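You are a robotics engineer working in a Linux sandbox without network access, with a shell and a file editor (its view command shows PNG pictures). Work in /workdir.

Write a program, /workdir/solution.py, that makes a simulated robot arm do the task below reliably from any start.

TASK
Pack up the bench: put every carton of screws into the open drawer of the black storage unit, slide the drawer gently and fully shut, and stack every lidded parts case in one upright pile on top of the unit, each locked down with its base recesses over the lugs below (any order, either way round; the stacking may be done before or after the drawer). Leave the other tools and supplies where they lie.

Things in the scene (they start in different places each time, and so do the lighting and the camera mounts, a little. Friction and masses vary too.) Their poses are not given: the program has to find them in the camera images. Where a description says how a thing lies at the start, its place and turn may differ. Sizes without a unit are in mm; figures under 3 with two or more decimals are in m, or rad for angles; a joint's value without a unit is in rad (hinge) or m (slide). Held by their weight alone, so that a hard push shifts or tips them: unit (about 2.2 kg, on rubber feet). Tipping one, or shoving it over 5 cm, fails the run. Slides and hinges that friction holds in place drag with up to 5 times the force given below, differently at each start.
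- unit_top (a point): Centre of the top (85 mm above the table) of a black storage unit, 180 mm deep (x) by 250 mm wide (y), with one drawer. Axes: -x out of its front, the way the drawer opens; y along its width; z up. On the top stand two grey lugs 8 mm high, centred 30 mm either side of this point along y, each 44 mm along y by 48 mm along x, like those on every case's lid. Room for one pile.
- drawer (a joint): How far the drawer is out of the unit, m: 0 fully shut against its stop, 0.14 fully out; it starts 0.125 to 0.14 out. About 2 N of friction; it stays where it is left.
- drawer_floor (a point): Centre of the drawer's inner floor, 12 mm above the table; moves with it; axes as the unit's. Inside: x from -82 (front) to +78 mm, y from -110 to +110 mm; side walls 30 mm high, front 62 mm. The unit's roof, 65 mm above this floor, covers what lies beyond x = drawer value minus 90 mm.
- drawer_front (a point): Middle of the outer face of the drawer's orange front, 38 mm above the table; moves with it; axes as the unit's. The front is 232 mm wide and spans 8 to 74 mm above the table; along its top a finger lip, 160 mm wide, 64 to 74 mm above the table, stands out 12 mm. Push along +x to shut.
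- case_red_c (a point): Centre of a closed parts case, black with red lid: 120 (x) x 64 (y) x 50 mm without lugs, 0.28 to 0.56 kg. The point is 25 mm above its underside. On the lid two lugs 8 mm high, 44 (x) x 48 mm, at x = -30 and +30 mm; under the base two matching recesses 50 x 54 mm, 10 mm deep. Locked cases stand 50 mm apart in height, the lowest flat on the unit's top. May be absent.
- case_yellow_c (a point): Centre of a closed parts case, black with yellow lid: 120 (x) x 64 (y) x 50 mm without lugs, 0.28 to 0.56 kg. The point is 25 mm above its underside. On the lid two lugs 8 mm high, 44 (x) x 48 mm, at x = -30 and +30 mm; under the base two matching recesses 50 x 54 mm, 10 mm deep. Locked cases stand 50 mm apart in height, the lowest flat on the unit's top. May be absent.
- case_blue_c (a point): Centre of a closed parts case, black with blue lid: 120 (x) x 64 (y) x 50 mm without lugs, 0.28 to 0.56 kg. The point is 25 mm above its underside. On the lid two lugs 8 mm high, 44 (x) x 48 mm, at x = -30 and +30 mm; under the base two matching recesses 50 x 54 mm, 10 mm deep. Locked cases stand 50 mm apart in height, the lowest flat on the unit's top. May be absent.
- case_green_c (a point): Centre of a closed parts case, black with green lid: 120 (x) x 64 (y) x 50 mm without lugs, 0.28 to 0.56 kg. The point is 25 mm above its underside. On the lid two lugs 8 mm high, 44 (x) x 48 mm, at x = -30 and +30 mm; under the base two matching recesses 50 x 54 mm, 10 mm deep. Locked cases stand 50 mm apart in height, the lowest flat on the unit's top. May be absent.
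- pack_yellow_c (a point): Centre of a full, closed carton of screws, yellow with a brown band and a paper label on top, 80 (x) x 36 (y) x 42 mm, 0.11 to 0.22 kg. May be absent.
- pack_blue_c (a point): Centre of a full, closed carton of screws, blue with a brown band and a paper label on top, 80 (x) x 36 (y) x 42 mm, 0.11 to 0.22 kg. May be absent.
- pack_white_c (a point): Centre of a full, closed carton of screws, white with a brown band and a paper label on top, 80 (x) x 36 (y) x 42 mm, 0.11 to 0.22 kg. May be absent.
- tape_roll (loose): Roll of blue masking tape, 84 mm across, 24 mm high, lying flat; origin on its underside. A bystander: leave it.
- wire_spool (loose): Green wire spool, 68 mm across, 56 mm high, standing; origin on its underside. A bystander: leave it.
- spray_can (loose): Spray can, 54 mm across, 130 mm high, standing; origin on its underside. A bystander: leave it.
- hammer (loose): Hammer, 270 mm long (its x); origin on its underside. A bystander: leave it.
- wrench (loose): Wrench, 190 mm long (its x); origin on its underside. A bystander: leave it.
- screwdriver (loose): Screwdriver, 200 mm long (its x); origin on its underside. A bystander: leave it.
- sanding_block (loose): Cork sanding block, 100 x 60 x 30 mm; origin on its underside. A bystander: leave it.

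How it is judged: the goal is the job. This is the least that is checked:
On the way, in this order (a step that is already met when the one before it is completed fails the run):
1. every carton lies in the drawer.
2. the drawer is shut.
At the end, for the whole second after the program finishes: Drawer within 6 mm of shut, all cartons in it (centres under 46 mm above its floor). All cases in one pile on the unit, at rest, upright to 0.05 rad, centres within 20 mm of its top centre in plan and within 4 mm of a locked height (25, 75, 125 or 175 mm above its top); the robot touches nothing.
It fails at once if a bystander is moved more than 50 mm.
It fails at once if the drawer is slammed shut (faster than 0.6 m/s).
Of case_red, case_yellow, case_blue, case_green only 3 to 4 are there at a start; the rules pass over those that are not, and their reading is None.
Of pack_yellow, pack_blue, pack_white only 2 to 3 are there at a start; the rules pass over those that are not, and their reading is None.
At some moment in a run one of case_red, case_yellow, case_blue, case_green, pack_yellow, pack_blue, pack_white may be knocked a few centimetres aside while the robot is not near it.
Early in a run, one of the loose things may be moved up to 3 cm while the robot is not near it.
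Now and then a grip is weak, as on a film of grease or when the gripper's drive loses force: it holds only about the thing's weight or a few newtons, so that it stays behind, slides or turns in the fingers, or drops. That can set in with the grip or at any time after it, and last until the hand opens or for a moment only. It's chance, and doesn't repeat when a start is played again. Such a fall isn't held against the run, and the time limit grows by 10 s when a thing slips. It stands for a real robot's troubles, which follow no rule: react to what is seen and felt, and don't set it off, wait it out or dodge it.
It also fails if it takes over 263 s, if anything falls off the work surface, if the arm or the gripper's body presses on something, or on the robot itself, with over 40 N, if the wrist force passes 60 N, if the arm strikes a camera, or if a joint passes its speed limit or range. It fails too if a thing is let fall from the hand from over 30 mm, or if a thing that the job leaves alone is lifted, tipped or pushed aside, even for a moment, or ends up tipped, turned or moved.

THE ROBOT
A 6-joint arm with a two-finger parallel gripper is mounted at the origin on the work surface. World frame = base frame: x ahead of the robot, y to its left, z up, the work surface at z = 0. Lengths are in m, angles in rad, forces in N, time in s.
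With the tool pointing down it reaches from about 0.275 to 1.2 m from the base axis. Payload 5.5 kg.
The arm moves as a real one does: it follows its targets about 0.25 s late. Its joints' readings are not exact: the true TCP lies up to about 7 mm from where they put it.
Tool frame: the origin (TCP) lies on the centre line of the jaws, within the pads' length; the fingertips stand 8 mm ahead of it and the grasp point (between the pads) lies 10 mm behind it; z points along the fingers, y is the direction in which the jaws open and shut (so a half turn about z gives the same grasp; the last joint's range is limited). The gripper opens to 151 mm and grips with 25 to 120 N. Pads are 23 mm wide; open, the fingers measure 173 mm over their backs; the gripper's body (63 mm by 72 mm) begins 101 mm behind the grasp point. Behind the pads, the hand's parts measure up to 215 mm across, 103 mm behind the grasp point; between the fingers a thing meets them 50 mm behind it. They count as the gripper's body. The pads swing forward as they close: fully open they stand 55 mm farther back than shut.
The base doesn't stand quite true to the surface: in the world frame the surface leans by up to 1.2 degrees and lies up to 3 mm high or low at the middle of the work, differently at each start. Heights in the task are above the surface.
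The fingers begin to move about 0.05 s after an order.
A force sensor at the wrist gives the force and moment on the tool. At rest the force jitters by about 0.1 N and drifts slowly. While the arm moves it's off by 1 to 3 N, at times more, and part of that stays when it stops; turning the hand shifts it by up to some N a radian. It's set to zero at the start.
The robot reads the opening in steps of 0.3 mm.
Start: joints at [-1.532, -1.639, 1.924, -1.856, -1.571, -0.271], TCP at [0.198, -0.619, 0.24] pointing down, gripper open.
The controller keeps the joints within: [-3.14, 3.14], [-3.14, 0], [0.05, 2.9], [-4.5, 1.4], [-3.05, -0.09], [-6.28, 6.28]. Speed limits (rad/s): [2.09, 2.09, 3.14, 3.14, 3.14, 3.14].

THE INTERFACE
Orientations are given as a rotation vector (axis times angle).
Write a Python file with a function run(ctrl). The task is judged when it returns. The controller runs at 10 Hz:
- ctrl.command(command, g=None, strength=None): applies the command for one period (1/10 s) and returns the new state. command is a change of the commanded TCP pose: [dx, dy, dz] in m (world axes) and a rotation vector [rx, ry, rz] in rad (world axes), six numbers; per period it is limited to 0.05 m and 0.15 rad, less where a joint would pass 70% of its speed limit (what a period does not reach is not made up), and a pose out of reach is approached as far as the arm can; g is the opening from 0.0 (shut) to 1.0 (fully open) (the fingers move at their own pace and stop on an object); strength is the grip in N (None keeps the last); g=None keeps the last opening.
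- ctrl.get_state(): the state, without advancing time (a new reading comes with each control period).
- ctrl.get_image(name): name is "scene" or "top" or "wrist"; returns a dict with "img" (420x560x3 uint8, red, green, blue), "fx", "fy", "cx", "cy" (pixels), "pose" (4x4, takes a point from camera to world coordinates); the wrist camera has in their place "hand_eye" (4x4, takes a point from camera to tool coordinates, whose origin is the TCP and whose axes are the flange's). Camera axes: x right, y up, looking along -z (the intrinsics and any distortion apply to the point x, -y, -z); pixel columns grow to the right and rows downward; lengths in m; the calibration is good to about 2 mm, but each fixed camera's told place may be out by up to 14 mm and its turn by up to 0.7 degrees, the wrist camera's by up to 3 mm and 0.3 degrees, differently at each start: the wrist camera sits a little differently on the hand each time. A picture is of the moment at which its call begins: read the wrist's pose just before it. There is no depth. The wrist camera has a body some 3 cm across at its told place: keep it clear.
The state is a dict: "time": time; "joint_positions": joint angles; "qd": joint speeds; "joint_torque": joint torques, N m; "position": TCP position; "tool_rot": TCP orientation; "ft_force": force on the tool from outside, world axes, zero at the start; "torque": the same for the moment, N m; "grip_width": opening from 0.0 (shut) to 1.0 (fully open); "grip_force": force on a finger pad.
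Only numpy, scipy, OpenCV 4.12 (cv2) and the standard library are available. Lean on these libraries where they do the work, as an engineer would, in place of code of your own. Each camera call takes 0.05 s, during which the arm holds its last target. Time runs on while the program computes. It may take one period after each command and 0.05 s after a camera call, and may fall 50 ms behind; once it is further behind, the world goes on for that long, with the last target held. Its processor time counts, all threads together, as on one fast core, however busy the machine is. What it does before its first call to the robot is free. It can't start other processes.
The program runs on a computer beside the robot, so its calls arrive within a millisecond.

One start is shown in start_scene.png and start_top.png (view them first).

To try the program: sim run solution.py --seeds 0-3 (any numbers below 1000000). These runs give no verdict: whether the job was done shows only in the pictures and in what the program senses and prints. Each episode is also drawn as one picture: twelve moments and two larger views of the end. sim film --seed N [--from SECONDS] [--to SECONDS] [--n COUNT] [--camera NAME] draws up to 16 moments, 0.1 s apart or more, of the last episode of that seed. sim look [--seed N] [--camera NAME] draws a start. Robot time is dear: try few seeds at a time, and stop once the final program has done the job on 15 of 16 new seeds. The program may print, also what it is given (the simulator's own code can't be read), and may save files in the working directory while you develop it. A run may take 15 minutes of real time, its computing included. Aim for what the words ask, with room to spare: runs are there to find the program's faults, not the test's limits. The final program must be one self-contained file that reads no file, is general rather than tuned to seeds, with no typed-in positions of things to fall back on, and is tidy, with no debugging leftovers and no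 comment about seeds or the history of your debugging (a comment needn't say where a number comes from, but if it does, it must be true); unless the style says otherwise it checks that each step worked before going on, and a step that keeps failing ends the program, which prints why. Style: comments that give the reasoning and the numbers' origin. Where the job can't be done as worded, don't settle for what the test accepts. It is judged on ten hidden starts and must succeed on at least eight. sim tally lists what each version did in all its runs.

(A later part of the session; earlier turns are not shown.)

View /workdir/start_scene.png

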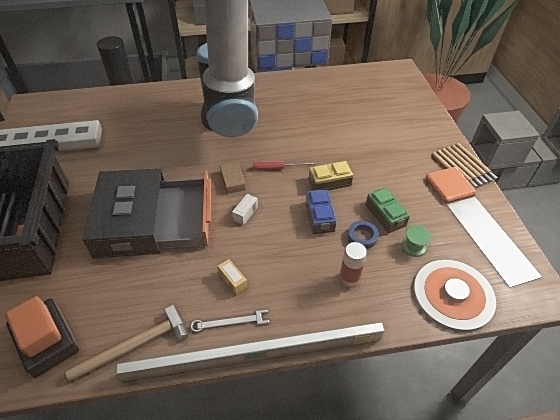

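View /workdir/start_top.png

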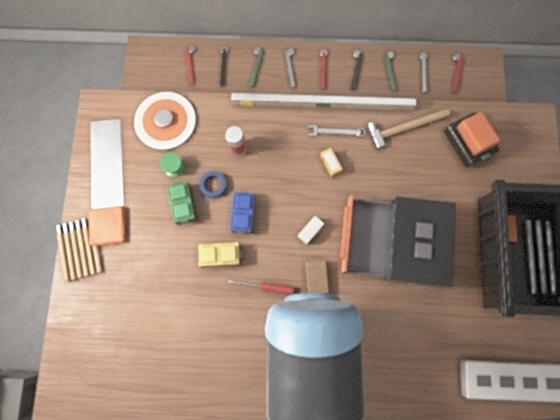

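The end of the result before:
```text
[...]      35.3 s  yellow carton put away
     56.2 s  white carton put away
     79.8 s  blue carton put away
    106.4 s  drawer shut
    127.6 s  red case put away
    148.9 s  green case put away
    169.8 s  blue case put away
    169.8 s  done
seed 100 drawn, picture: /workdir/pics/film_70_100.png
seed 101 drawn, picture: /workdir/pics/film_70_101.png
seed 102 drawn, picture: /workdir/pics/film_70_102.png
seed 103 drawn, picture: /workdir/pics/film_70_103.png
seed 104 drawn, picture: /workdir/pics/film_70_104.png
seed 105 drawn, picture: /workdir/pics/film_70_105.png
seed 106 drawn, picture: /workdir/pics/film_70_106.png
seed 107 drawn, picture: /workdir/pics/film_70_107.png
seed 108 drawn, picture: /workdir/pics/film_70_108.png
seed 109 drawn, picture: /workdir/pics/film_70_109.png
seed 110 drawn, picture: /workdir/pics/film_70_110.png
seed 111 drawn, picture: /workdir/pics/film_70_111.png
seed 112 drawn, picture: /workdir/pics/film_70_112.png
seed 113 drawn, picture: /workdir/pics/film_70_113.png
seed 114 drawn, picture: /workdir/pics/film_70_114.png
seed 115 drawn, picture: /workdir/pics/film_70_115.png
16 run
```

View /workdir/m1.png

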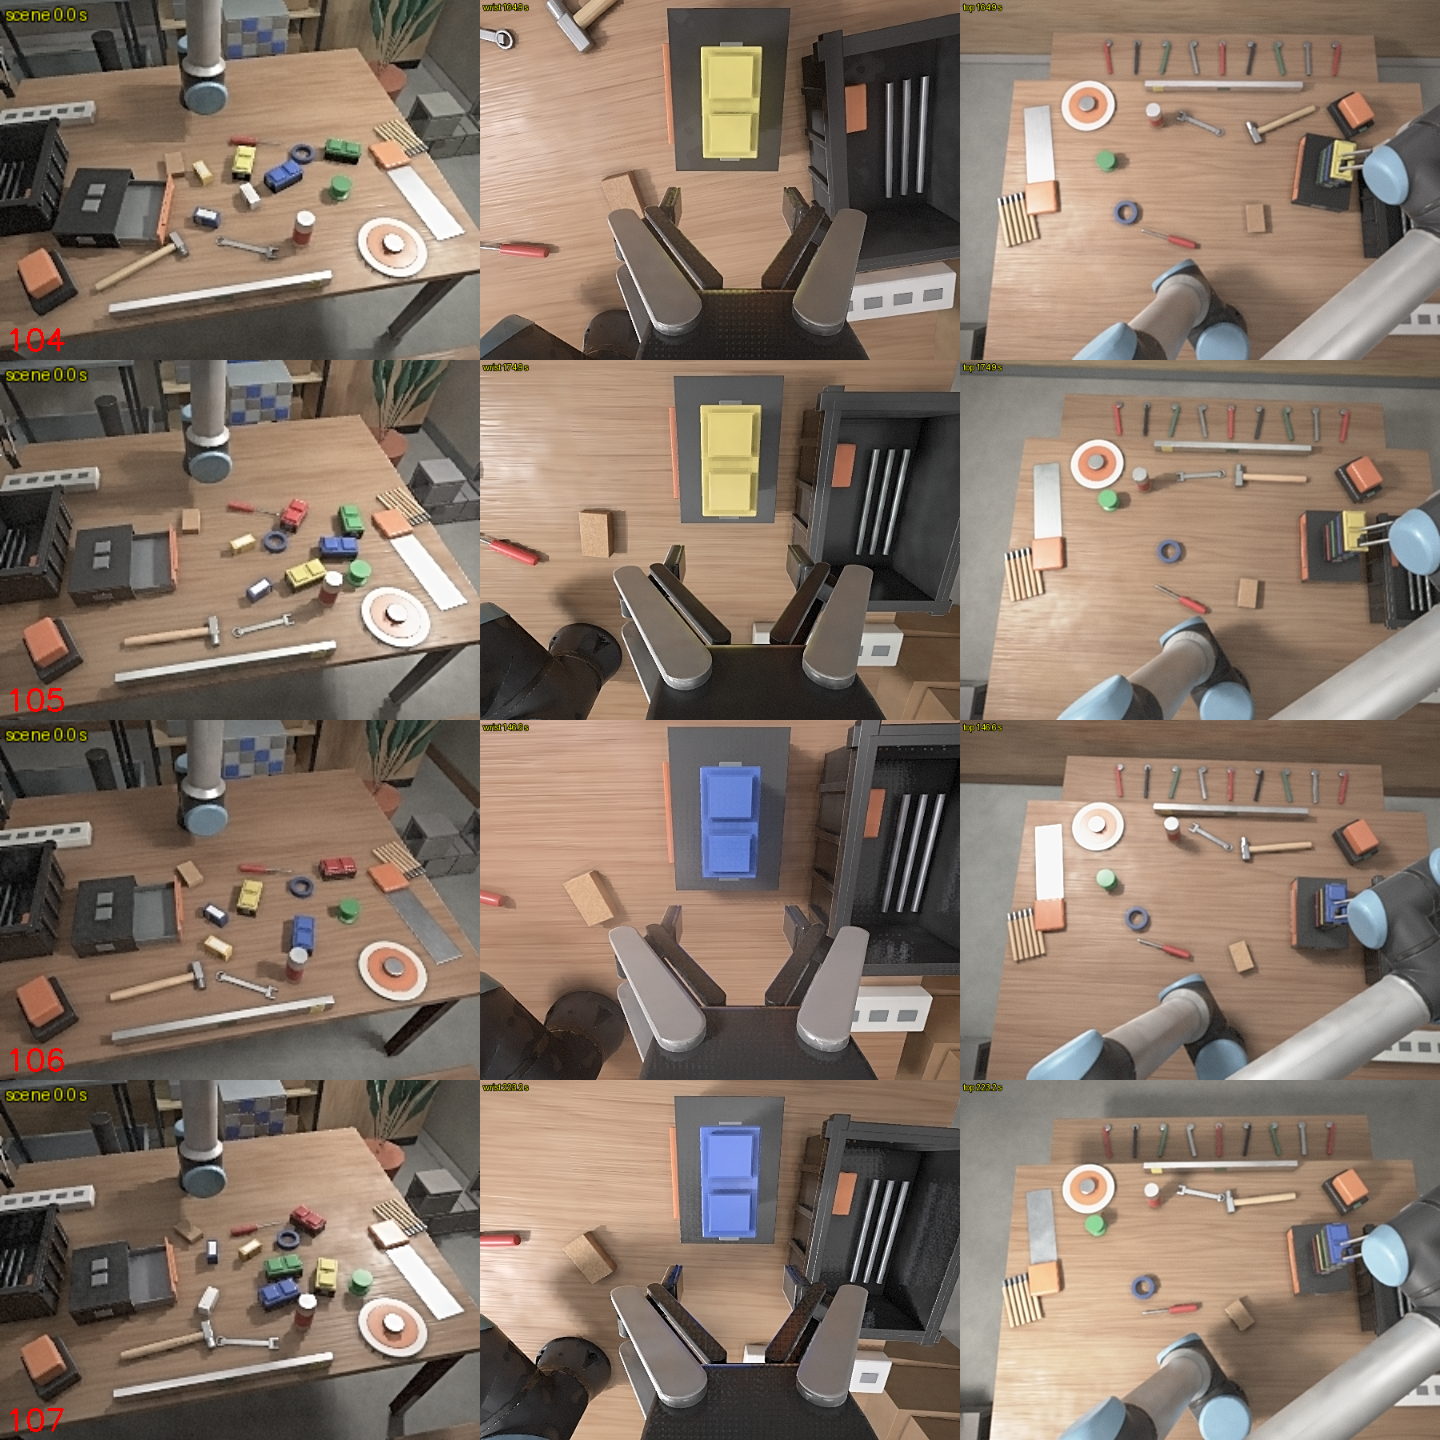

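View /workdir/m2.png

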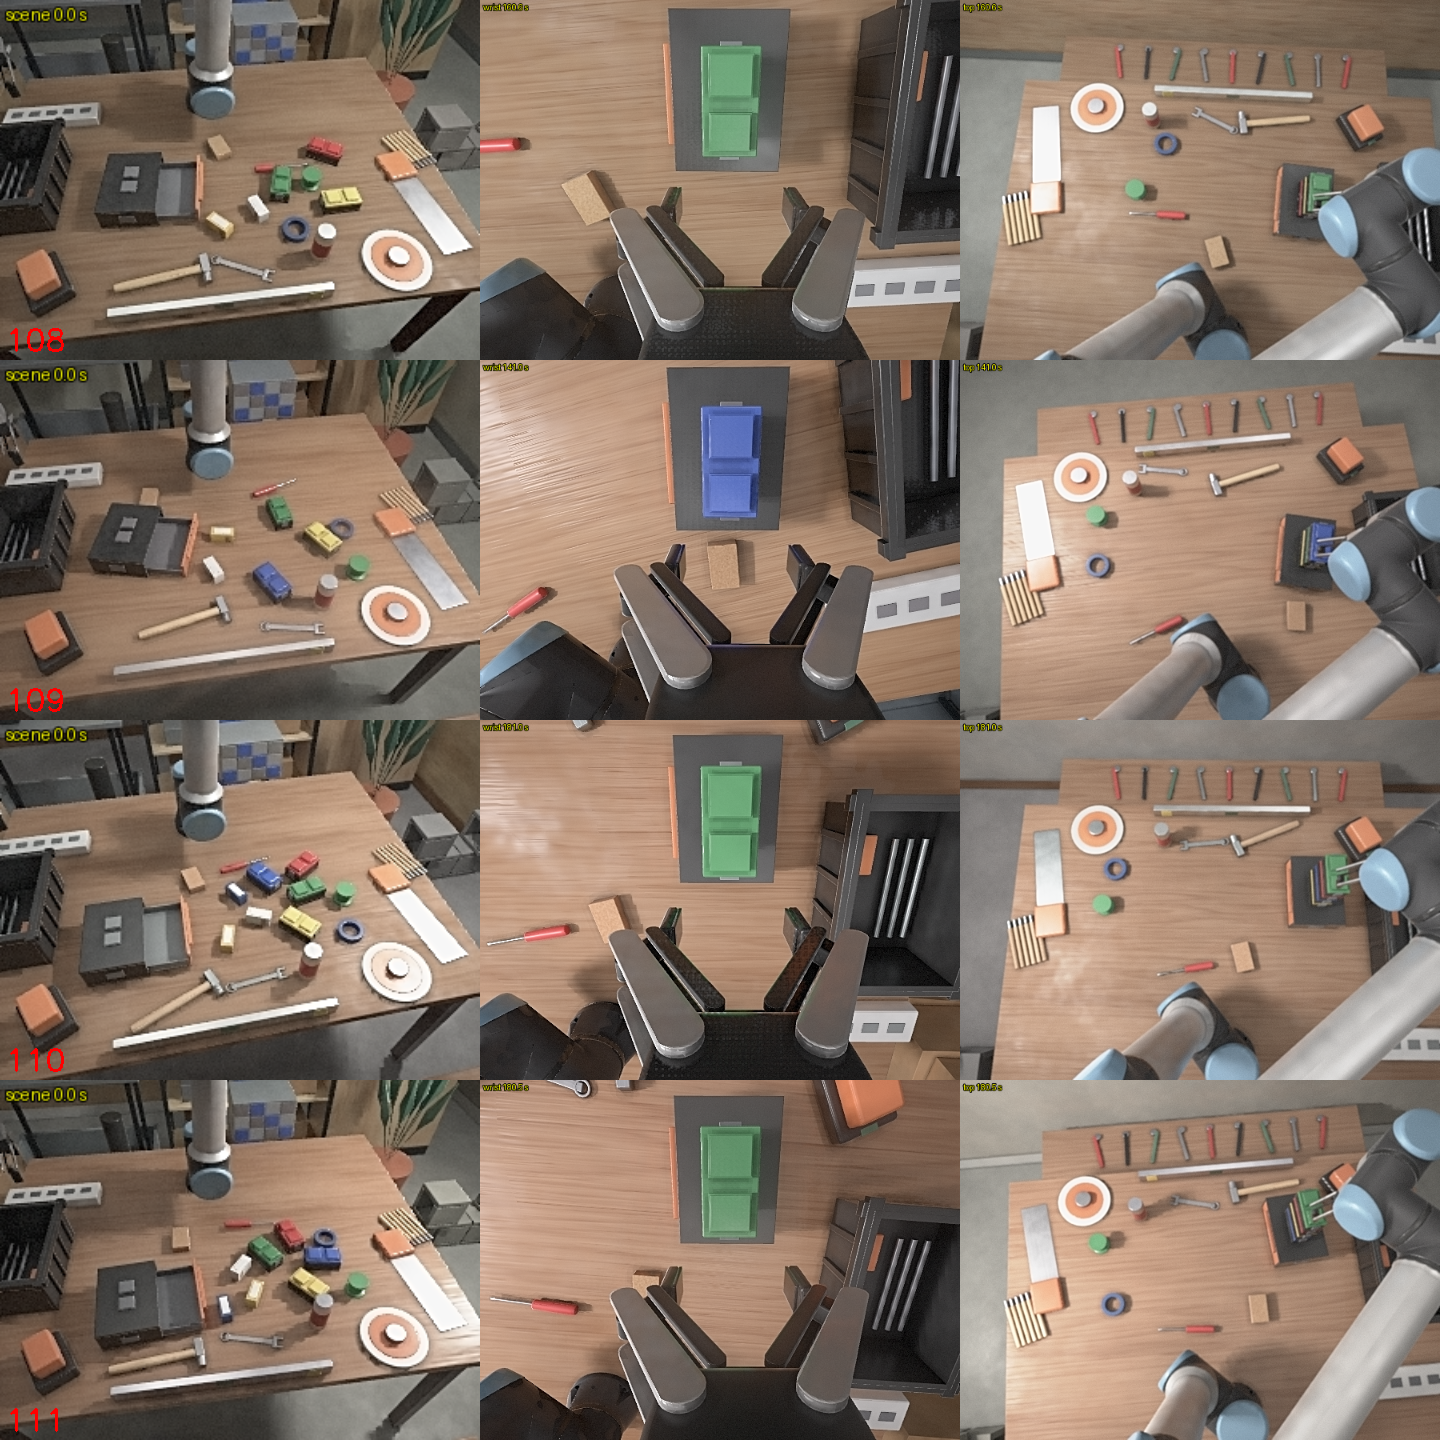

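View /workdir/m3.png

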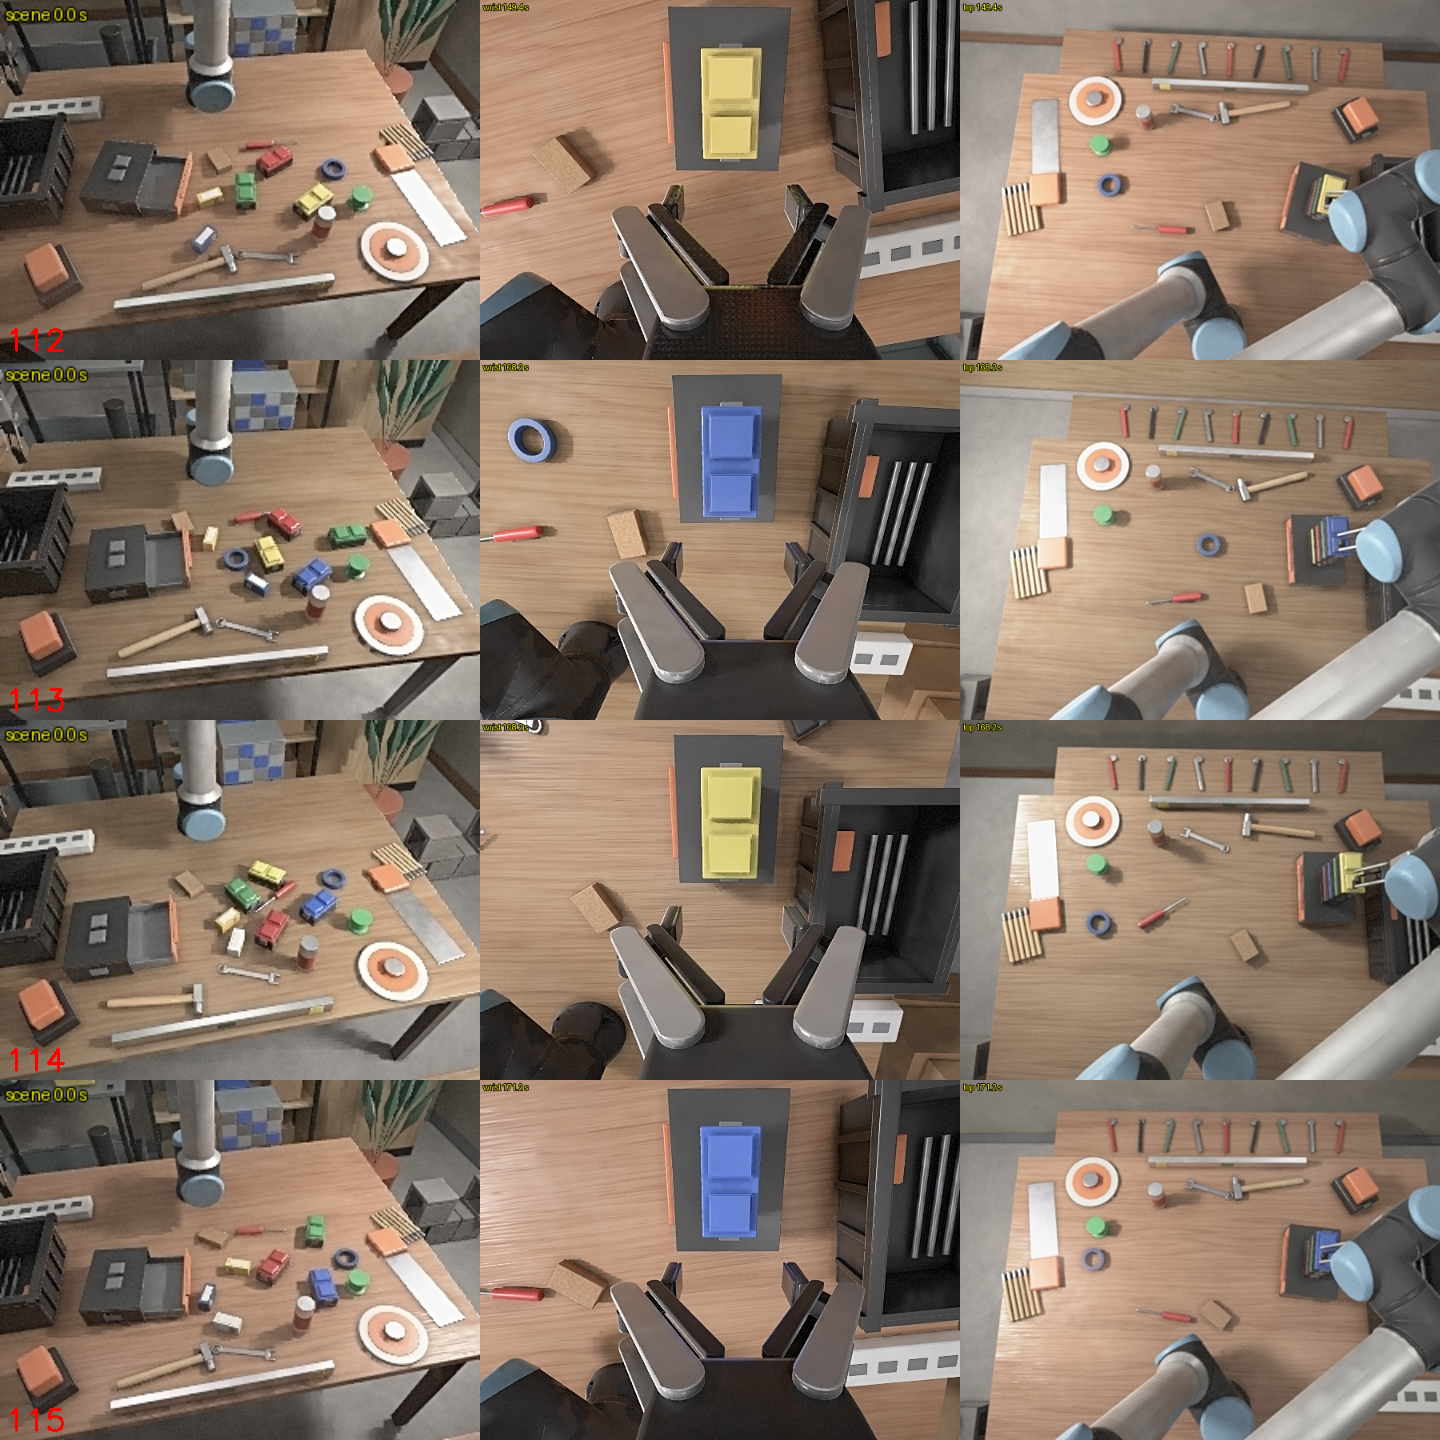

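```bash
cd /workdir; sim film --help; sim film --seed 107 --from 0 --to 223 --n 2 --camera top; python3 -c "
import cv2,glob,os
f=max(glob.glob('pics/*'),key=os.path.getmtime);print(f,cv2.imread(f).shape)"; cat solution.py
```

```text
usage: sim film [-h] [--seed SEED] [--from START] [--to STOP] [--n N]
                [--camera CAMERA]

options:
  -h, --help       show this help message and exit
  --seed SEED
  --from START
  --to STOP
  --n N
  --camera CAMERA
picture: /workdir/pics/part_0_107.png
pics/part_0_107.png (450, 1200, 3)
"""Pack up the bench: cartons into the drawer, drawer shut, cases locked in a pile on the unit.

Every thing is measured with the wrist camera just before it is touched and again after it is let
go. A held thing is measured in the hand by the same camera, so the error of the camera's mount
drops out between the thing and its target; that is what meets the lugs' 3 mm of play.

Lengths are in m. Poses are 4x4 matrices in the bench frame: the base frame tipped and lifted so
that the measured surface is z = 0. A thing's frame is at the middle of its top face.
"""
import functools
import itertools
from dataclasses import dataclass, replace

import cv2
import numpy as np
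from numpy.linalg import inv, norm
from scipy.optimize import least_squares
from scipy.signal import find_peaks
from scipy.spatial.transform import Rotation

cv2.setNumThreads(1)  # the time of all threads is charged together


class Failure(Exception):
    """The job cannot go on."""


class Retry(Exception):
    """A step did not work; the thing has to be found and tried again."""


# ------------------------------------------------------------------------------------- geometry

def pose(xyz=(0, 0, 0), yaw=0.0):
    T = np.eye(4)
    T[:2, :2] = [[np.cos(yaw), -np.sin(yaw)], [np.sin(yaw), np.cos(yaw)]]
    T[:3, 3] = xyz
    return T


def rigid(xyz, rotvec):
    T = pose(xyz)
    T[:3, :3] = Rotation.from_rotvec(rotvec).as_matrix()
    return T


def rotvec_of(R):
    return Rotation.from_matrix(R[:3, :3]).as_rotvec()


def apply(T, points):
    return np.asarray(points) @ T[:3, :3].T + T[:3, 3]


def yaw_of(T):
    return np.arctan2(T[1, 0], T[0, 0])


def tilt_of(T):
    return np.arccos(np.clip(abs(T[2, 2]), 0, 1))


def pose_gap(A, B):
    """Distance between two poses, with a turn counted at the hand's length."""
    change = inv(A) @ B
    return norm(change[:3, 3]) + 0.2 * norm(rotvec_of(change))


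def level(T):
    return pose(T[:3, 3], yaw_of(T))


def squared(T):
    """T without its roll, as the closing pads will leave it."""
    return level(T) @ rigid((0, 0, 0), (0, -np.arcsin(T[2, 0]), 0))


def at_height(T, z):
    return pose((0, 0, z - T[2, 3])) @ T


def wrap(angle, period=2 * np.pi):
    return (angle + period / 2) % period - period / 2


def facing(T, yaw, leeway=0.0):
    """T or T turned half round, whichever is nearer to yaw; all the things are symmetric."""
    return T if abs(wrap(yaw_of(T) - yaw)) <= np.pi / 2 + leeway else T @ pose(yaw=np.pi)


def box(length, width, z0, z1, x=0.0, y=0.0):
    """The eight corners of a box; the odd ones are at z1."""
    return np.array(list(itertools.product((x - length / 2, x + length / 2),
                                           (y - width / 2, y + width / 2), (z0, z1))))


def cylinder(diameter, z0, z1):
    turn = np.linspace(0, 2 * np.pi, 16, endpoint=False)
    return np.array([(diameter / 2 * np.cos(a), diameter / 2 * np.sin(a), z)
                     for a in turn for z in (z0, z1)])


def top_points(length, width, z=0.0, x=0.0, y=0.0):
    """Points at most 5 mm apart all over a level rectangle."""
    xs, ys = (np.linspace(c - s / 2, c + s / 2, int(s / 0.005) + 2) for c, s in ((x, length), (y, width)))
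    return np.array(list(itertools.product(xs, ys, [z])))


DOWN = rigid((0, 0, 0), (np.pi, 0, 0))  # from an upright frame to the tool pointing down

# ------------------------------------------------------------------------------------- the hand

MAX_OPENING = 0.151
PAD_HALF = 0.0115
LINK = 0.0793         # a link of this length gives the stated 55 mm set-back of the open pads
CAMERA_AHEAD = 0.093  # the wrist camera's place along tool x, from hand_eye


def tip_ahead(opening):
    """How far the fingertips stand ahead of the TCP."""
    return 0.008 - LINK + np.sqrt(LINK ** 2 - (min(opening, MAX_OPENING) / 2) ** 2)


def hand_parts(opening):
    """Convex pieces of the hand in the tool frame; the links were sized from wrist pictures."""
    tip, half = tip_ahead(opening), opening / 2
    parts = [box(0.060, 0.072, -0.170, -0.145)]
    for side in (-1, 1):
        def joint(depth, radius, y, z):
            return box(depth, 2 * radius, z - radius, z + radius, y=side * y)
        inner, outer = joint(0.026, 0.005, half + 0.010, tip - 0.048), joint(0.040, 0.008, half + 0.023, tip - 0.066)
        parts += [np.vstack([box(0.023, 0.011, tip - 0.036, tip, y=side * (half + 0.0055)), inner]),
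                  np.vstack([inner, joint(0.026, 0.005, 0.011, -0.117)]),
                  np.vstack([outer, joint(0.040, 0.008, 0.023, -0.141)])]
    return parts


def hand_clearance(tips, opening, obstacles):
    """Least gap in plan between the upright hand, with its tips at pose `tips`, and the obstacles."""
    x, y, z = apply(inv(tips), obstacles).T
    gap = 0.05
    # Pads, brackets, links and body: height above the tips, half sizes along tool x and y.
    for above, hx, hy in ((0, 0.012, opening / 2 + 0.011), (0.030, 0.014, opening / 2 + 0.022),
                          (0.054, 0.023, opening / 2 + 0.032), (0.105, 0.032, 0.036)):
        high = z > above - 0.004
        dx, dy = abs(x[high]) - hx, abs(y[high]) - hy
        outside = np.hypot(np.maximum(dx, 0), np.maximum(dy, 0))
        gap = (outside + np.minimum(np.maximum(dx, dy), 0)).min(initial=gap)
    return gap


# --------------------------------------------------------------------------------------- vision

# For each colour, a mix of red, green and blue that is high on it and low on wood and on black.
EDGE_MIX = {"red": (1, -1, 0), "yellow": (0, 1, -0.6), "green": (-1, 1, 0), "blue": (-0.8, 0, 0.8),
            "white": (-0.3, 0, 1), "grey": (-0.9, 0, 1), "orange": (1, -0.4, 0), "light": (0.33, 0.33, 0.33)}
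CELL = 0.003  # size of a pixel in the plan views that templates are matched on
HALF_TURN = tuple(np.radians(np.arange(0, 180, 10)))
FULL_TURN = tuple(np.radians(np.arange(0, 360, 6)))


class View:
    """A picture with its camera's pose; `hand` lists the convex parts that block the sight."""

    def __init__(self, shot, camera, hand=()):
        self.img = shot["img"]
        self.K = np.array([[shot["fx"], 0, shot["cx"]], [0, shot["fy"], shot["cy"]], [0, 0, 1]])
        self.place(camera)
        self.clear = np.ones(self.img.shape[:2], np.uint8)
        self.hide(*hand)
        smooth = cv2.GaussianBlur(self.img.astype(np.float32), (0, 0), 0.7)
        self.hsv = cv2.split(cv2.cvtColor(smooth, cv2.COLOR_RGB2HSV))
        self.masks = {}

    def place(self, camera):
        self.camera = camera
        self.P = self.K @ np.diag([1, -1, -1]) @ inv(camera)[:3]

    def hide(self, *parts):
        hidden = sum(map(self.silhouette, parts), np.zeros_like(self.clear))
        self.clear[cv2.dilate(hidden, np.ones((13, 13), np.uint8)) > 0] = 0  # 6 px for the mount's error

    def project(self, points):
        q = points @ self.P[:, :3].T + self.P[:, 3]
        return q[:, :2] / np.maximum(q[:, 2:], 0.01)

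    def silhouette(self, corners):
        hull = cv2.convexHull(self.project(corners).round().astype(np.int32))
        return cv2.fillConvexPoly(np.zeros(self.img.shape[:2], np.uint8), hull, 1)

    def mask(self, colour):
        if colour not in self.masks:
            self.masks[colour] = self.classify(colour).astype(np.float32)
        return self.masks[colour]

    def classify(self, colour):
        """How much each pixel has the colour, 0 to 1. Hue is in degrees; limits from sample pictures."""
        h, s, v = self.hsv
        if colour == "red":
            return ((h < 8) | (h > 345)) & (s > 0.25) & (v > 50)
        if colour == "yellow":
            # A carton's hue may lie only 10 degrees from the wood's, and bounced light tints the
            # shadows as much, so the step in hue is weighted by the chroma, which shadows lack.
            wood = h[(h > 15) & (h < 32) & (s > 0.2)]
            return ((h - (np.median(wood) if wood.size else 25)) * s * v > 420) & (h < 70)
        if colour == "green":
            return (h > 100) & (h < 160) & (s > 0.16) & (v > 40)
        if colour == "blue":
            return (h > 205) & (h < 250) & (s > 0.2) & (v > 45)
        if colour == "orange":
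            return (h > 8) & (h < 28) & (s * v > 92) & (v > 170)
        if colour == "grey":
            return s < 0.2
        if colour == "white":
            return (s < 0.19) * np.clip((v - 110) / 70, 0, 1)
        if colour == "light":
            return np.minimum(v, 160) / 100  # capped at the wood's brightness: only light on dark counts
        # "<colour> carton": the colour together with the paper label that it surrounds.
        own = self.mask(colour.split()[0]).astype(np.uint8)
        filled = cv2.morphologyEx(own, cv2.MORPH_CLOSE, np.ones((3, 3)))
        for contour in cv2.findContours(filled, cv2.RETR_EXTERNAL, cv2.CHAIN_APPROX_SIMPLE)[0]:
            cv2.fillConvexPoly(filled, cv2.convexHull(contour), 1)
        return own | (filled & (s < 0.25) & (v > 115))

    def plan(self, layer, origin, shape, cell):
        """The layer redrawn on the xy plane of the pose `origin`."""
        grid = origin @ np.array([[cell, 0, 0], [0, cell, 0], [0, 0, 0], [0, 0, 1]])
        return cv2.warpPerspective(layer.astype(np.float32), self.P @ grid, shape,
                                   flags=cv2.INTER_LINEAR | cv2.WARP_INVERSE_MAP)

    def along_sight(self, T, z):
        """T slid along its line of sight to the known height z."""
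        ray = T[:3, 3] - self.camera[:3, 3]
        return pose(ray * (z - T[2, 3]) / ray[2]) @ T

    def share(self, colour, corners):
        """The share of a convex part's visible inside that has the colour."""
        inside = cv2.erode(self.silhouette(corners), np.ones((3, 3))) & self.clear
        return float(cv2.mean(self.mask(colour), inside)[0])


@functools.cache
def templates(patches, turns):
    """Kernels, one per turn, that sum weighted means over (x, y, length, width, weight) patches."""
    half = int(max(np.hypot(abs(x) + a / 2, abs(y) + b / 2) for x, y, a, b, _ in patches) / CELL) + 1
    gx, gy = np.meshgrid(*[np.arange(-half, half + 1) * CELL] * 2)
    kernels = []
    for turn in turns:
        u, v = gx * np.cos(turn) + gy * np.sin(turn), gy * np.cos(turn) - gx * np.sin(turn)
        kernel = np.zeros(gx.shape, np.float32)
        for x, y, a, b, weight in patches:
            inside = (np.clip((a / 2 - abs(u - x)) / CELL + 0.5, 0, 1)
                      * np.clip((b / 2 - abs(v - y)) / CELL + 0.5, 0, 1))
            kernel += weight * inside / inside.sum()
        kernels.append(kernel)
    return kernels


def blob(length, width, y=0.0, rim=0.008):
    """Patches for the mean inside a rectangle less the mean in a rim round it."""
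    inner, outer = length * width, (length + 2 * rim) * (width + 2 * rim)
    weight = outer / (outer - inner)
    return (0, y, length, width, weight), (0, y, length + 2 * rim, width + 2 * rim, -weight)


def candidates(view, layers, z, area, turns, least, count):
    """Rough poses at height z where the templates of the (colour, patches) layers match best."""
    (x0, y0), (x1, y1) = area
    shape = int((x1 - x0) / CELL), int((y1 - y0) / CELL)
    score = np.zeros((len(turns), shape[1], shape[0]), np.float32)
    for colour, patches in layers:
        plan = view.plan(view.mask(colour) * view.clear, pose((x0, y0, z)), shape, CELL)
        if plan.sum() < 20:
            continue
        for k, kernel in enumerate(templates(patches, turns)):
            score[k] += cv2.filter2D(plan, -1, kernel, borderType=cv2.BORDER_CONSTANT)
    best = score.max(axis=0)
    for _ in range(count):
        _, value, _, (i, j) = cv2.minMaxLoc(best)
        if value < least:
            return
        yield pose((x0 + i * CELL, y0 + j * CELL, z), turns[score[:, j, i].argmax()])
        cv2.circle(best, (i, j), 14, -1, -1)


def find_edges(view, corners, colour, T, reach):
    """Look across a convex part's silhouette, every 3 px, for the place where its colour ends.

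    Returns the model points, edge pixels and normals found, and the counts seen and tried.
    """
    px = view.project(apply(T, corners))
    hull = cv2.convexHull(px.astype(np.float32), returnPoints=False).ravel()
    points, normals = [], []
    for i, j in zip(hull, np.roll(hull, -1)):
        side = px[j] - px[i]
        n = min(int(norm(side) / 3), 150)
        points.append(corners[i] + (np.arange(n)[:, None] + 0.5) / max(n, 1) * (corners[j] - corners[i]))
        normals.append(np.tile(side[::-1] * (1, -1) / max(norm(side), 1), (n, 1)))
    points, normals = np.vstack(points), np.vstack(normals)
    if not len(points):
        return points, normals, normals, 0, 1
    px = view.project(apply(T, points))
    steps = np.arange(-reach - 1, reach + 1.01, 0.5)
    lines = (px[:, None] + steps[:, None] * normals[:, None]).astype(np.float32)
    seen = cv2.remap(view.clear, lines, None, cv2.INTER_NEAREST).all(axis=1)
    profile = cv2.remap(view.img, lines, None, cv2.INTER_LINEAR) @ np.array(EDGE_MIX[colour], float)
    fall = profile[:, :-3] - profile[:, 3:]
    peak = fall[:, 1:-1].argmax(axis=1) + 1
    a, b, c = (fall[np.arange(len(peak)), peak + k] for k in (-1, 0, 1))
    found = seen & (b > 9) & (b >= a) & (b >= c)
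    offset = steps[peak] + 0.75 + 0.25 * (a - c) / np.minimum(a - 2 * b + c, -1e-6)  # parabola's top
    return points[found], (px + offset[:, None] * normals)[found], normals[found], seen.sum(), len(seen)


@dataclass
class Fit:
    T: np.ndarray
    support: float  # share of the visible outline with an edge within a pixel of it
    visible: float  # share of the outline in sight


def fit(views, parts, T, sigma, reaches=(6, 3, 2)):
    """Move T until the (corners, colour) parts' silhouettes lie on the edges in the views.

    sigma is how far T may be out along and about its own axes; zero holds that freedom fixed.
    """
    sigma = np.asarray(sigma, float)
    free = sigma > 0

    def moved(x):
        change = np.zeros(6)
        change[free] = x * sigma[free]
        return T @ rigid(change[:3], change[3:])

    def misses(x):
        M = moved(x)
        return np.concatenate([((view.project(apply(M, points)) - pixels) * normals).sum(axis=1)
                               for view, (points, pixels, normals, _, _) in edges])

    def residuals(x, scale):  # Cauchy loss on the edges only: the prior must keep its full pull
        r = misses(x)
        return np.r_[np.sign(r) * scale * np.sqrt(np.log1p((r / scale) ** 2)), x]

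    x = np.zeros(free.sum())
    for reach in reaches:
        edges = [(view, find_edges(view, corners, colour, moved(x), reach))
                 for view in views for corners, colour in parts]
        x = least_squares(residuals, x, args=(reach / 3,), max_nfev=8, ftol=1e-3).x
< truncated lines 361-888 >
...nd deep grasp.
            merit = min(gap, 0.008) - 0.12 * abs(shift) + 0.5 * slack + 0.4 * depth
            options.append((merit, gap, tips, opening))
        return max(options, key=lambda option: option[0])[1:]

    def in_hand(self, thing, guess):
        """The held thing's pose in the tool frame, measured; it may have slid down since the guess."""
        view, tool = self.arm.look(), self.arm.tool

        def measure(sigma, slid, reaches):
            return fit([view], thing.held_parts, pose((0, 0, -slid)) @ tool @ guess, sigma, reaches)

        # Half its outline is hidden, so a bigger change has to fit clearly better to be believed.
        fits = [(0, measure(SLID, 0, (2, 2))), (0.03, measure(SLID, 0, (8, 4, 2)))]
        fits += [(0.05, measure(SLID, slid, (5, 3, 2))) for slid in (0.007, 0.014)]
        if thing.kind == "case":
            fits += [(0.15, measure(TURNED, slid, (8, 4, 2, 2))) for slid in (0, 0.007)]
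        best = max(fits, key=lambda option: option[1].support - option[0])[1]
        if best.support < 0.45:
            raise Retry("it is not where it should be in the hand")
        held = inv(tool) @ best.T
        held[2, 3] = max(held[2, 3], guess[2, 3] - 0.002)  # it cannot have slid up
        return held

    def pick(self, thing):
        """Grasp and lift the located thing; returns its pose in the tool frame."""
        arm, width = self.arm, thing.size[1]
        gap, tips, opening = self.plan_grasp(thing)
        if gap < -0.001:
            raise Retry("there is no room for the fingers")
        grasp = tips @ pose((0, 0, tip_ahead(width))) @ DOWN @ pose((0, -self.jaw_offset, 0))
        # Low down the fingers could land on a flat bystander, so they feel their way from there.
        feel = max(FLAT_CLUTTER - tips[2, 3] - tip_ahead(width) + tip_ahead(opening), 0)
        arm.move(at_height(grasp @ pose((0, 0, -0.04)), arm.target[2, 3]), opening=opening, speed=0.2, within=0.004)
        arm.move(grasp @ pose((0, 0, -0.04)), speed=0.2, within=None)
        arm.move(grasp @ pose((0, 0, -feel)), speed=0.06, within=0.001, limit=8)
        if feel and arm.creep(grasp[:3, 2], feel, 3.0, speed=0.004):
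            arm.move(arm.target @ pose((0, 0, -0.003)), within=0.001)
        self.grasp = arm.target
        arm.grip(0, STRENGTH)
        if abs(arm.opening - width) > 0.007:
            raise Retry(f"the fingers closed to {arm.opening * 1000:.0f} mm")
        arm.held = width
        x, _, z = (inv(self.grasp) @ thing.T)[:3, 3]
        guess = pose((x, self.jaw_offset, z)) @ DOWN
        # Closing swings the pads forward and presses the thing down with 10 to 20 N.
        arm.move(pose((0, 0, 0.015)) @ self.grasp, speed=0.08, within=0.002, limit=40)
        held = self.in_hand(thing, guess)
        if held[2, 3] - guess[2, 3] > 0.009 or tilt_of(held) > 0.08 or arm.state["grip_force"] < STRENGTH / 3:
            raise Retry("the grip does not hold it")
        if width < CARTON[0]:  # in a crosswise grasp the fingers hide the edges that show this
            self.jaw_offset = held[1, 3]
        return held

    def let_go(self, slack):
        width, self.arm.held = self.arm.held, None
        self.arm.grip(min(width + slack, MAX_OPENING))

    def empty_hand(self, thing):
        """After a mishap: what is still held is set down where it came from, never dropped."""
        arm = self.arm
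        arm.wait(2)  # lets the fingers show whether they still hold it
        try:
            if arm.holding:
                if norm(arm.target[:3, 3] - self.grasp[:3, 3]) > 0.025:
                    self.travel(pose((0, 0, 0.025)) @ self.grasp, hang=thing.size[2] + 0.02)
                arm.creep((0, 0, -1), arm.target[2, 3] - self.grasp[2, 3], 6.0, speed=0.004)
                self.let_go(0.012)
                return
        except Retry as why:
            if arm.holding:
                raise Failure(f"the {thing.name} cannot be put back: {why}") from None
        if arm.held:  # it fell: the place to look is below the hand
            thing.T = pose((*arm.tool[:2, 3], thing.size[2]))
            self.let_go(0)
            self.find_again(thing)
        elif arm.state["grip_force"] > 1:
            arm.grip(min(arm.opening + 0.012, MAX_OPENING))

    # ---- placing

    def set_down(self, thing, held, goal, feel):
        """From above goal, lower the thing and feel the last `feel` of the way.

        It is measured in the hand 20 mm before that, the most it can have slid without falling.
        """
        arm = self.arm
        hover = pose((0, 0, feel + 0.020)) @ goal
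        arm.move(at_height(hover @ inv(held), arm.target[2, 3]), speed=0.2, within=0.004, limit=10)
        arm.move(hover @ inv(held), speed=0.15, within=0.001, limit=10)
        held = self.in_hand(thing, held)
        approach = [pose((0, 0, z)) @ goal @ inv(held) for z in (feel + 0.012, feel)]
        arm.move(*approach, speed=0.06, within=0.001, limit=10)
        arm.creep((0, 0, -1), feel + 0.006, 3.0)

    def free_slot(self, carton):
        """A place on the drawer's floor with room for the carton and the fingers, or None."""
        obstacles = self.obstacles(but=carton)
        for y in SLOTS + tuple(np.arange(-0.068, 0.0681, 0.004)):
            T = self.unit @ pose((CARTON_X, y, FLOOR + carton.size[2]), np.pi)
            along, across, z = apply(inv(T), obstacles).T
            beside = (abs(along) < carton.size[0] / 2 + 0.004) & (z > 0.005 - carton.size[2])
            if (abs(across[beside]) > carton.size[1] / 2 + 0.017).all():
                return T
        return None

    def in_drawer(self, carton):
        """True if all of it is between the drawer's walls and low enough to pass under the roof."""
        x, y, z = apply(inv(self.unit) @ carton.T, carton.parts[0][0]).T
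        return x.min() > -0.090 - self.drawer and x.max() < 0 and abs(y).max() < 0.118 and z.max() < FLOOR + 0.058

    def check_drawer(self, carton, held):
        """With the carton in hand, look past it at the drawer and its contents, which may have moved."""
        top = max([CAN_HEIGHT] + [case.T[2, 3] + LUG for case in self.pile])
        over = self.unit @ pose((CARTON_X + 0.05, 0, 0), np.pi)
        self.travel(at_height(over, top + 0.025 + carton.size[2]) @ inv(held),
                    hang=held[2, 3] + carton.size[2], within=0.001)
        view = self.arm.look()
        motion = self.find_front(view)
        if motion is None:
            raise Retry("the drawer is not where it was")
        self.move_unit(motion @ self.unit)
        self.lugs_known = False
        inside = [t for t in self.present("carton") if t.stowed]
        for other in inside:
            self.follow(other, view)
        if self.free_slot(carton) is None:
            for other in inside:
                other.stowed = min(abs(apply(inv(self.unit), other.T[:3, 3])[1] - y) for y in SLOTS[:2]) < 0.008
            raise Retry("the cartons in the drawer have to be tidied first")

    def stow_carton(self, carton):
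        waiting = [t for t in self.present("carton") if t is not carton and not self.in_drawer(t)]
        if self.in_drawer(carton) and all(self.free_slot(t) is not None for t in waiting):
            return
        held = self.pick(carton)
        self.check_drawer(carton, held)
        goal = self.free_slot(carton)
        self.set_down(carton, held, goal, 0.010)
        self.let_go(0.010)
        view = self.look_down(goal)
        found = fit([view], carton.parts, goal, FLAT, (8, 4, 2))
        carton.T = found.T
        if carton.quality(view, found) < GOOD or not self.in_drawer(carton):
            raise Retry("it does not lie on the drawer's floor")

    def seat(self, case):
        """Where the case belongs: locked onto the pile, or onto the unit's lugs."""
        below = self.pile[-1].T if self.pile else self.unit @ pose(yaw=np.pi / 2)
        return facing(below, self.work_yaw(case)) @ pose((0, 0, case.size[2]))

    def check_pile(self, case, held):
        """With the case in hand, look past it at what it goes onto, which may have been knocked."""
        hover = pose((0, 0, LUG + 0.024)) @ self.seat(case) @ inv(held)
        self.travel(hover @ pose((-0.085 - held[0, 3], 0, 0)), hang=held[2, 3] + case.size[2])
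        view = self.arm.look()
        view.hide(apply(self.arm.tool @ held, box(CASE[0] + 0.008, CASE[1], -CASE[2], LUG)))  # with its latches
        T, parts = (self.pile[-1].T, self.pile[-1].parts) if self.pile else (self.unit, UNIT_PARTS[1:])
        found = fit([view], parts, T, (0.005, 0.005, 0, 0, 0, 0.05))
        if found.support < 0.6:
            if self.pile:
                self.pile.pop().stowed = False
            self.lugs_known = False
            raise Retry("what it goes onto is not as it was left")
        if pose_gap(found.T, T) > 0.003:  # a smaller change is the error of this partial view
            if self.pile:
                self.pile[-1].T = found.T
            else:
                self.move_unit(found.T)

    def stack_case(self, case):
        goal = self.seat(case)
        if not self.locked(case.T, goal):
            held = self.pick(case)
            self.check_pile(case, held)
            goal = self.seat(case)
            self.set_down(case, held, goal, LUG + 0.003)
            self.let_go(0.018)
            view = self.look_down(goal)
            found = fit([view], case.parts, goal, FLAT, (8, 4, 2))
            case.T = found.T
            if case.quality(view, found) < GOOD or not self.locked(case.T, goal):
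                raise Retry("it is not locked down")
        case.T = at_height(level(case.T), goal[2, 3])
        self.pile.append(case)

    @staticmethod
    def locked(T, goal):
        """Within the recesses' play of the goal and less than half a lug above it."""
        off = (inv(goal) @ T)[:3, 3]
        return norm(off[:2]) < 0.006 and -0.008 < off[2] < LUG / 2 and tilt_of(T) < 0.05

    def move_clear(self, thing):
        """No room along its sides: take it by the ends to a free place, to be grasped again there."""
        obstacles = self.obstacles(but=thing)
        places = [replace(thing, T=at_height(T, thing.size[2])) for T, length in self.homes if length >= thing.size[0]]
        for place in sorted(places, key=lambda p: norm(p.T[:2, 3] - thing.T[:2, 3])):
            covered = abs(apply(inv(place.T), obstacles)[:, :2]) < np.array(thing.size[:2]) / 2 + 0.005
            if not covered.all(axis=1).any() and min(self.plan_grasp(p)[0] for p in (place, place.crosswise())) > 0.004:
                break
        else:
            raise Retry("there is no room for the fingers and no free place to move it to")
        across = thing.crosswise()
        held = self.pick(across)
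        goal = facing(place.crosswise().T, yaw_of(self.arm.tool))
        above = at_height(goal, CAN_HEIGHT + 0.025 + thing.size[2])
        self.travel(above @ inv(held), hang=held[2, 3] + thing.size[2], within=0.004)
        # The fingers reach beyond the place known to be bare, so they feel from above the flat things.
        self.set_down(across, held, goal, 0.020)
        self.let_go(0.010)
        thing.T = place.T

    # ---- the drawer

    def plan_push(self):
        """(clearance, pose of the fingertips) for starting the push, 20 mm before the lip."""
        obstacles = self.obstacles()
        starts = [self.unit @ pose((LIP_SHUT - PAD_HALF - self.drawer - 0.020, y, LIP_TOP - 0.014), np.pi)
                  for y in (0, -0.03, 0.03, -0.06, 0.06)]
        return max(((min(hand_clearance(T, 0, obstacles), 0.008), T) for T in starts), key=lambda option: option[0])

    def push_drawer(self):
        """Push the lip with the edge of the shut pads, feeling for the stop over the last 8 mm."""
        arm, inward = self.arm, self.unit[:3, 0]
        gap, tips = self.plan_push()
        if gap < 0.002:
            raise Failure("there is no room in front of the drawer")
        start = tips @ pose((0, 0, tip_ahead(0))) @ DOWN
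        self.travel(at_height(start, CAN_HEIGHT + 0.04), opening=0, within=0.003)
        arm.grip(0)
        try:
            arm.move(start, speed=0.12, within=0.001, limit=8)
            # It drags with up to 10 N, and as much again along the lip; more is a jam.
            arm.move(pose(inward * (self.drawer + 0.020 - 0.008)) @ start, speed=0.04, within=None, limit=22)
            arm.wait(4)
            arm.creep(inward, 0.018, 4.0, speed=0.004)
        except Retry as why:
            self.note(f"drawer: {why}")
        arm.move(pose(-inward * 0.012) @ arm.target, speed=0.08, within=0.005)

    def shut_drawer(self):
        self.look_at_unit()
        for _ in range(3):
            self.push_drawer()
            self.look_at_unit()
            if self.drawer < 0.0025:  # against its stop it reads 0 to 0.5 mm
                self.note("drawer shut")
                return
        raise Failure(f"the drawer stays {self.drawer * 1000:.0f} mm open")

    # ---- the whole

    def put_away(self, thing):
        """One try at one thing."""
        thing.tries += 1
        if thing.tries > MAX_TRIES:
            raise Failure(f"the {thing.name} could not be put away in {MAX_TRIES} tries")
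        try:
            if thing.kind == "case" and not self.pile and not self.lugs_known:
                self.look_at_unit()
            if not self.locate(thing):
                self.find_again(thing)
                return
            if self.plan_grasp(thing)[0] < 0 and not self.in_drawer(thing):
                self.move_clear(thing)
                self.note(f"{thing.name} moved clear")
                return
            (self.stow_carton if thing.kind == "carton" else self.stack_case)(thing)
            thing.stowed = True
            self.note(f"{thing.name} put away")
        except Retry as why:
            self.note(f"{thing.name}: {why}")
            self.empty_hand(thing)

    def clear_bench(self, kind):
        """Put away all things of a kind, the freest first, and any case that hems a carton in."""
        while any(not t.stowed for t in self.present(kind)):
            left = [t for t in self.present() if not t.stowed]
            room = {t: self.plan_grasp(t)[0] for t in left}
            # What lies on or in the unit is in the way of the rest, so it goes first.
            astray = {t: norm(t.T[:2, 3] - self.unit[:2, 3]) < 0.13 or self.in_drawer(t) for t in left}
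            self.put_away(min(left, key=lambda t: (not astray[t], room[t] < 0.002, t.kind != kind, -room[t])))

    def run(self):
        self.take_stock()
        self.clear_bench("carton")
        self.look_for_more()
        self.clear_bench("carton")
        if self.plan_push()[0] < 0.004:
            self.clear_bench("case")
        self.shut_drawer()
        self.clear_bench("case")


def run(ctrl):
    job = Job(ctrl)
    try:
        job.run()
        job.note("done")
    except (Failure, Retry) as why:
        job.note(f"stopped: {why}")
```

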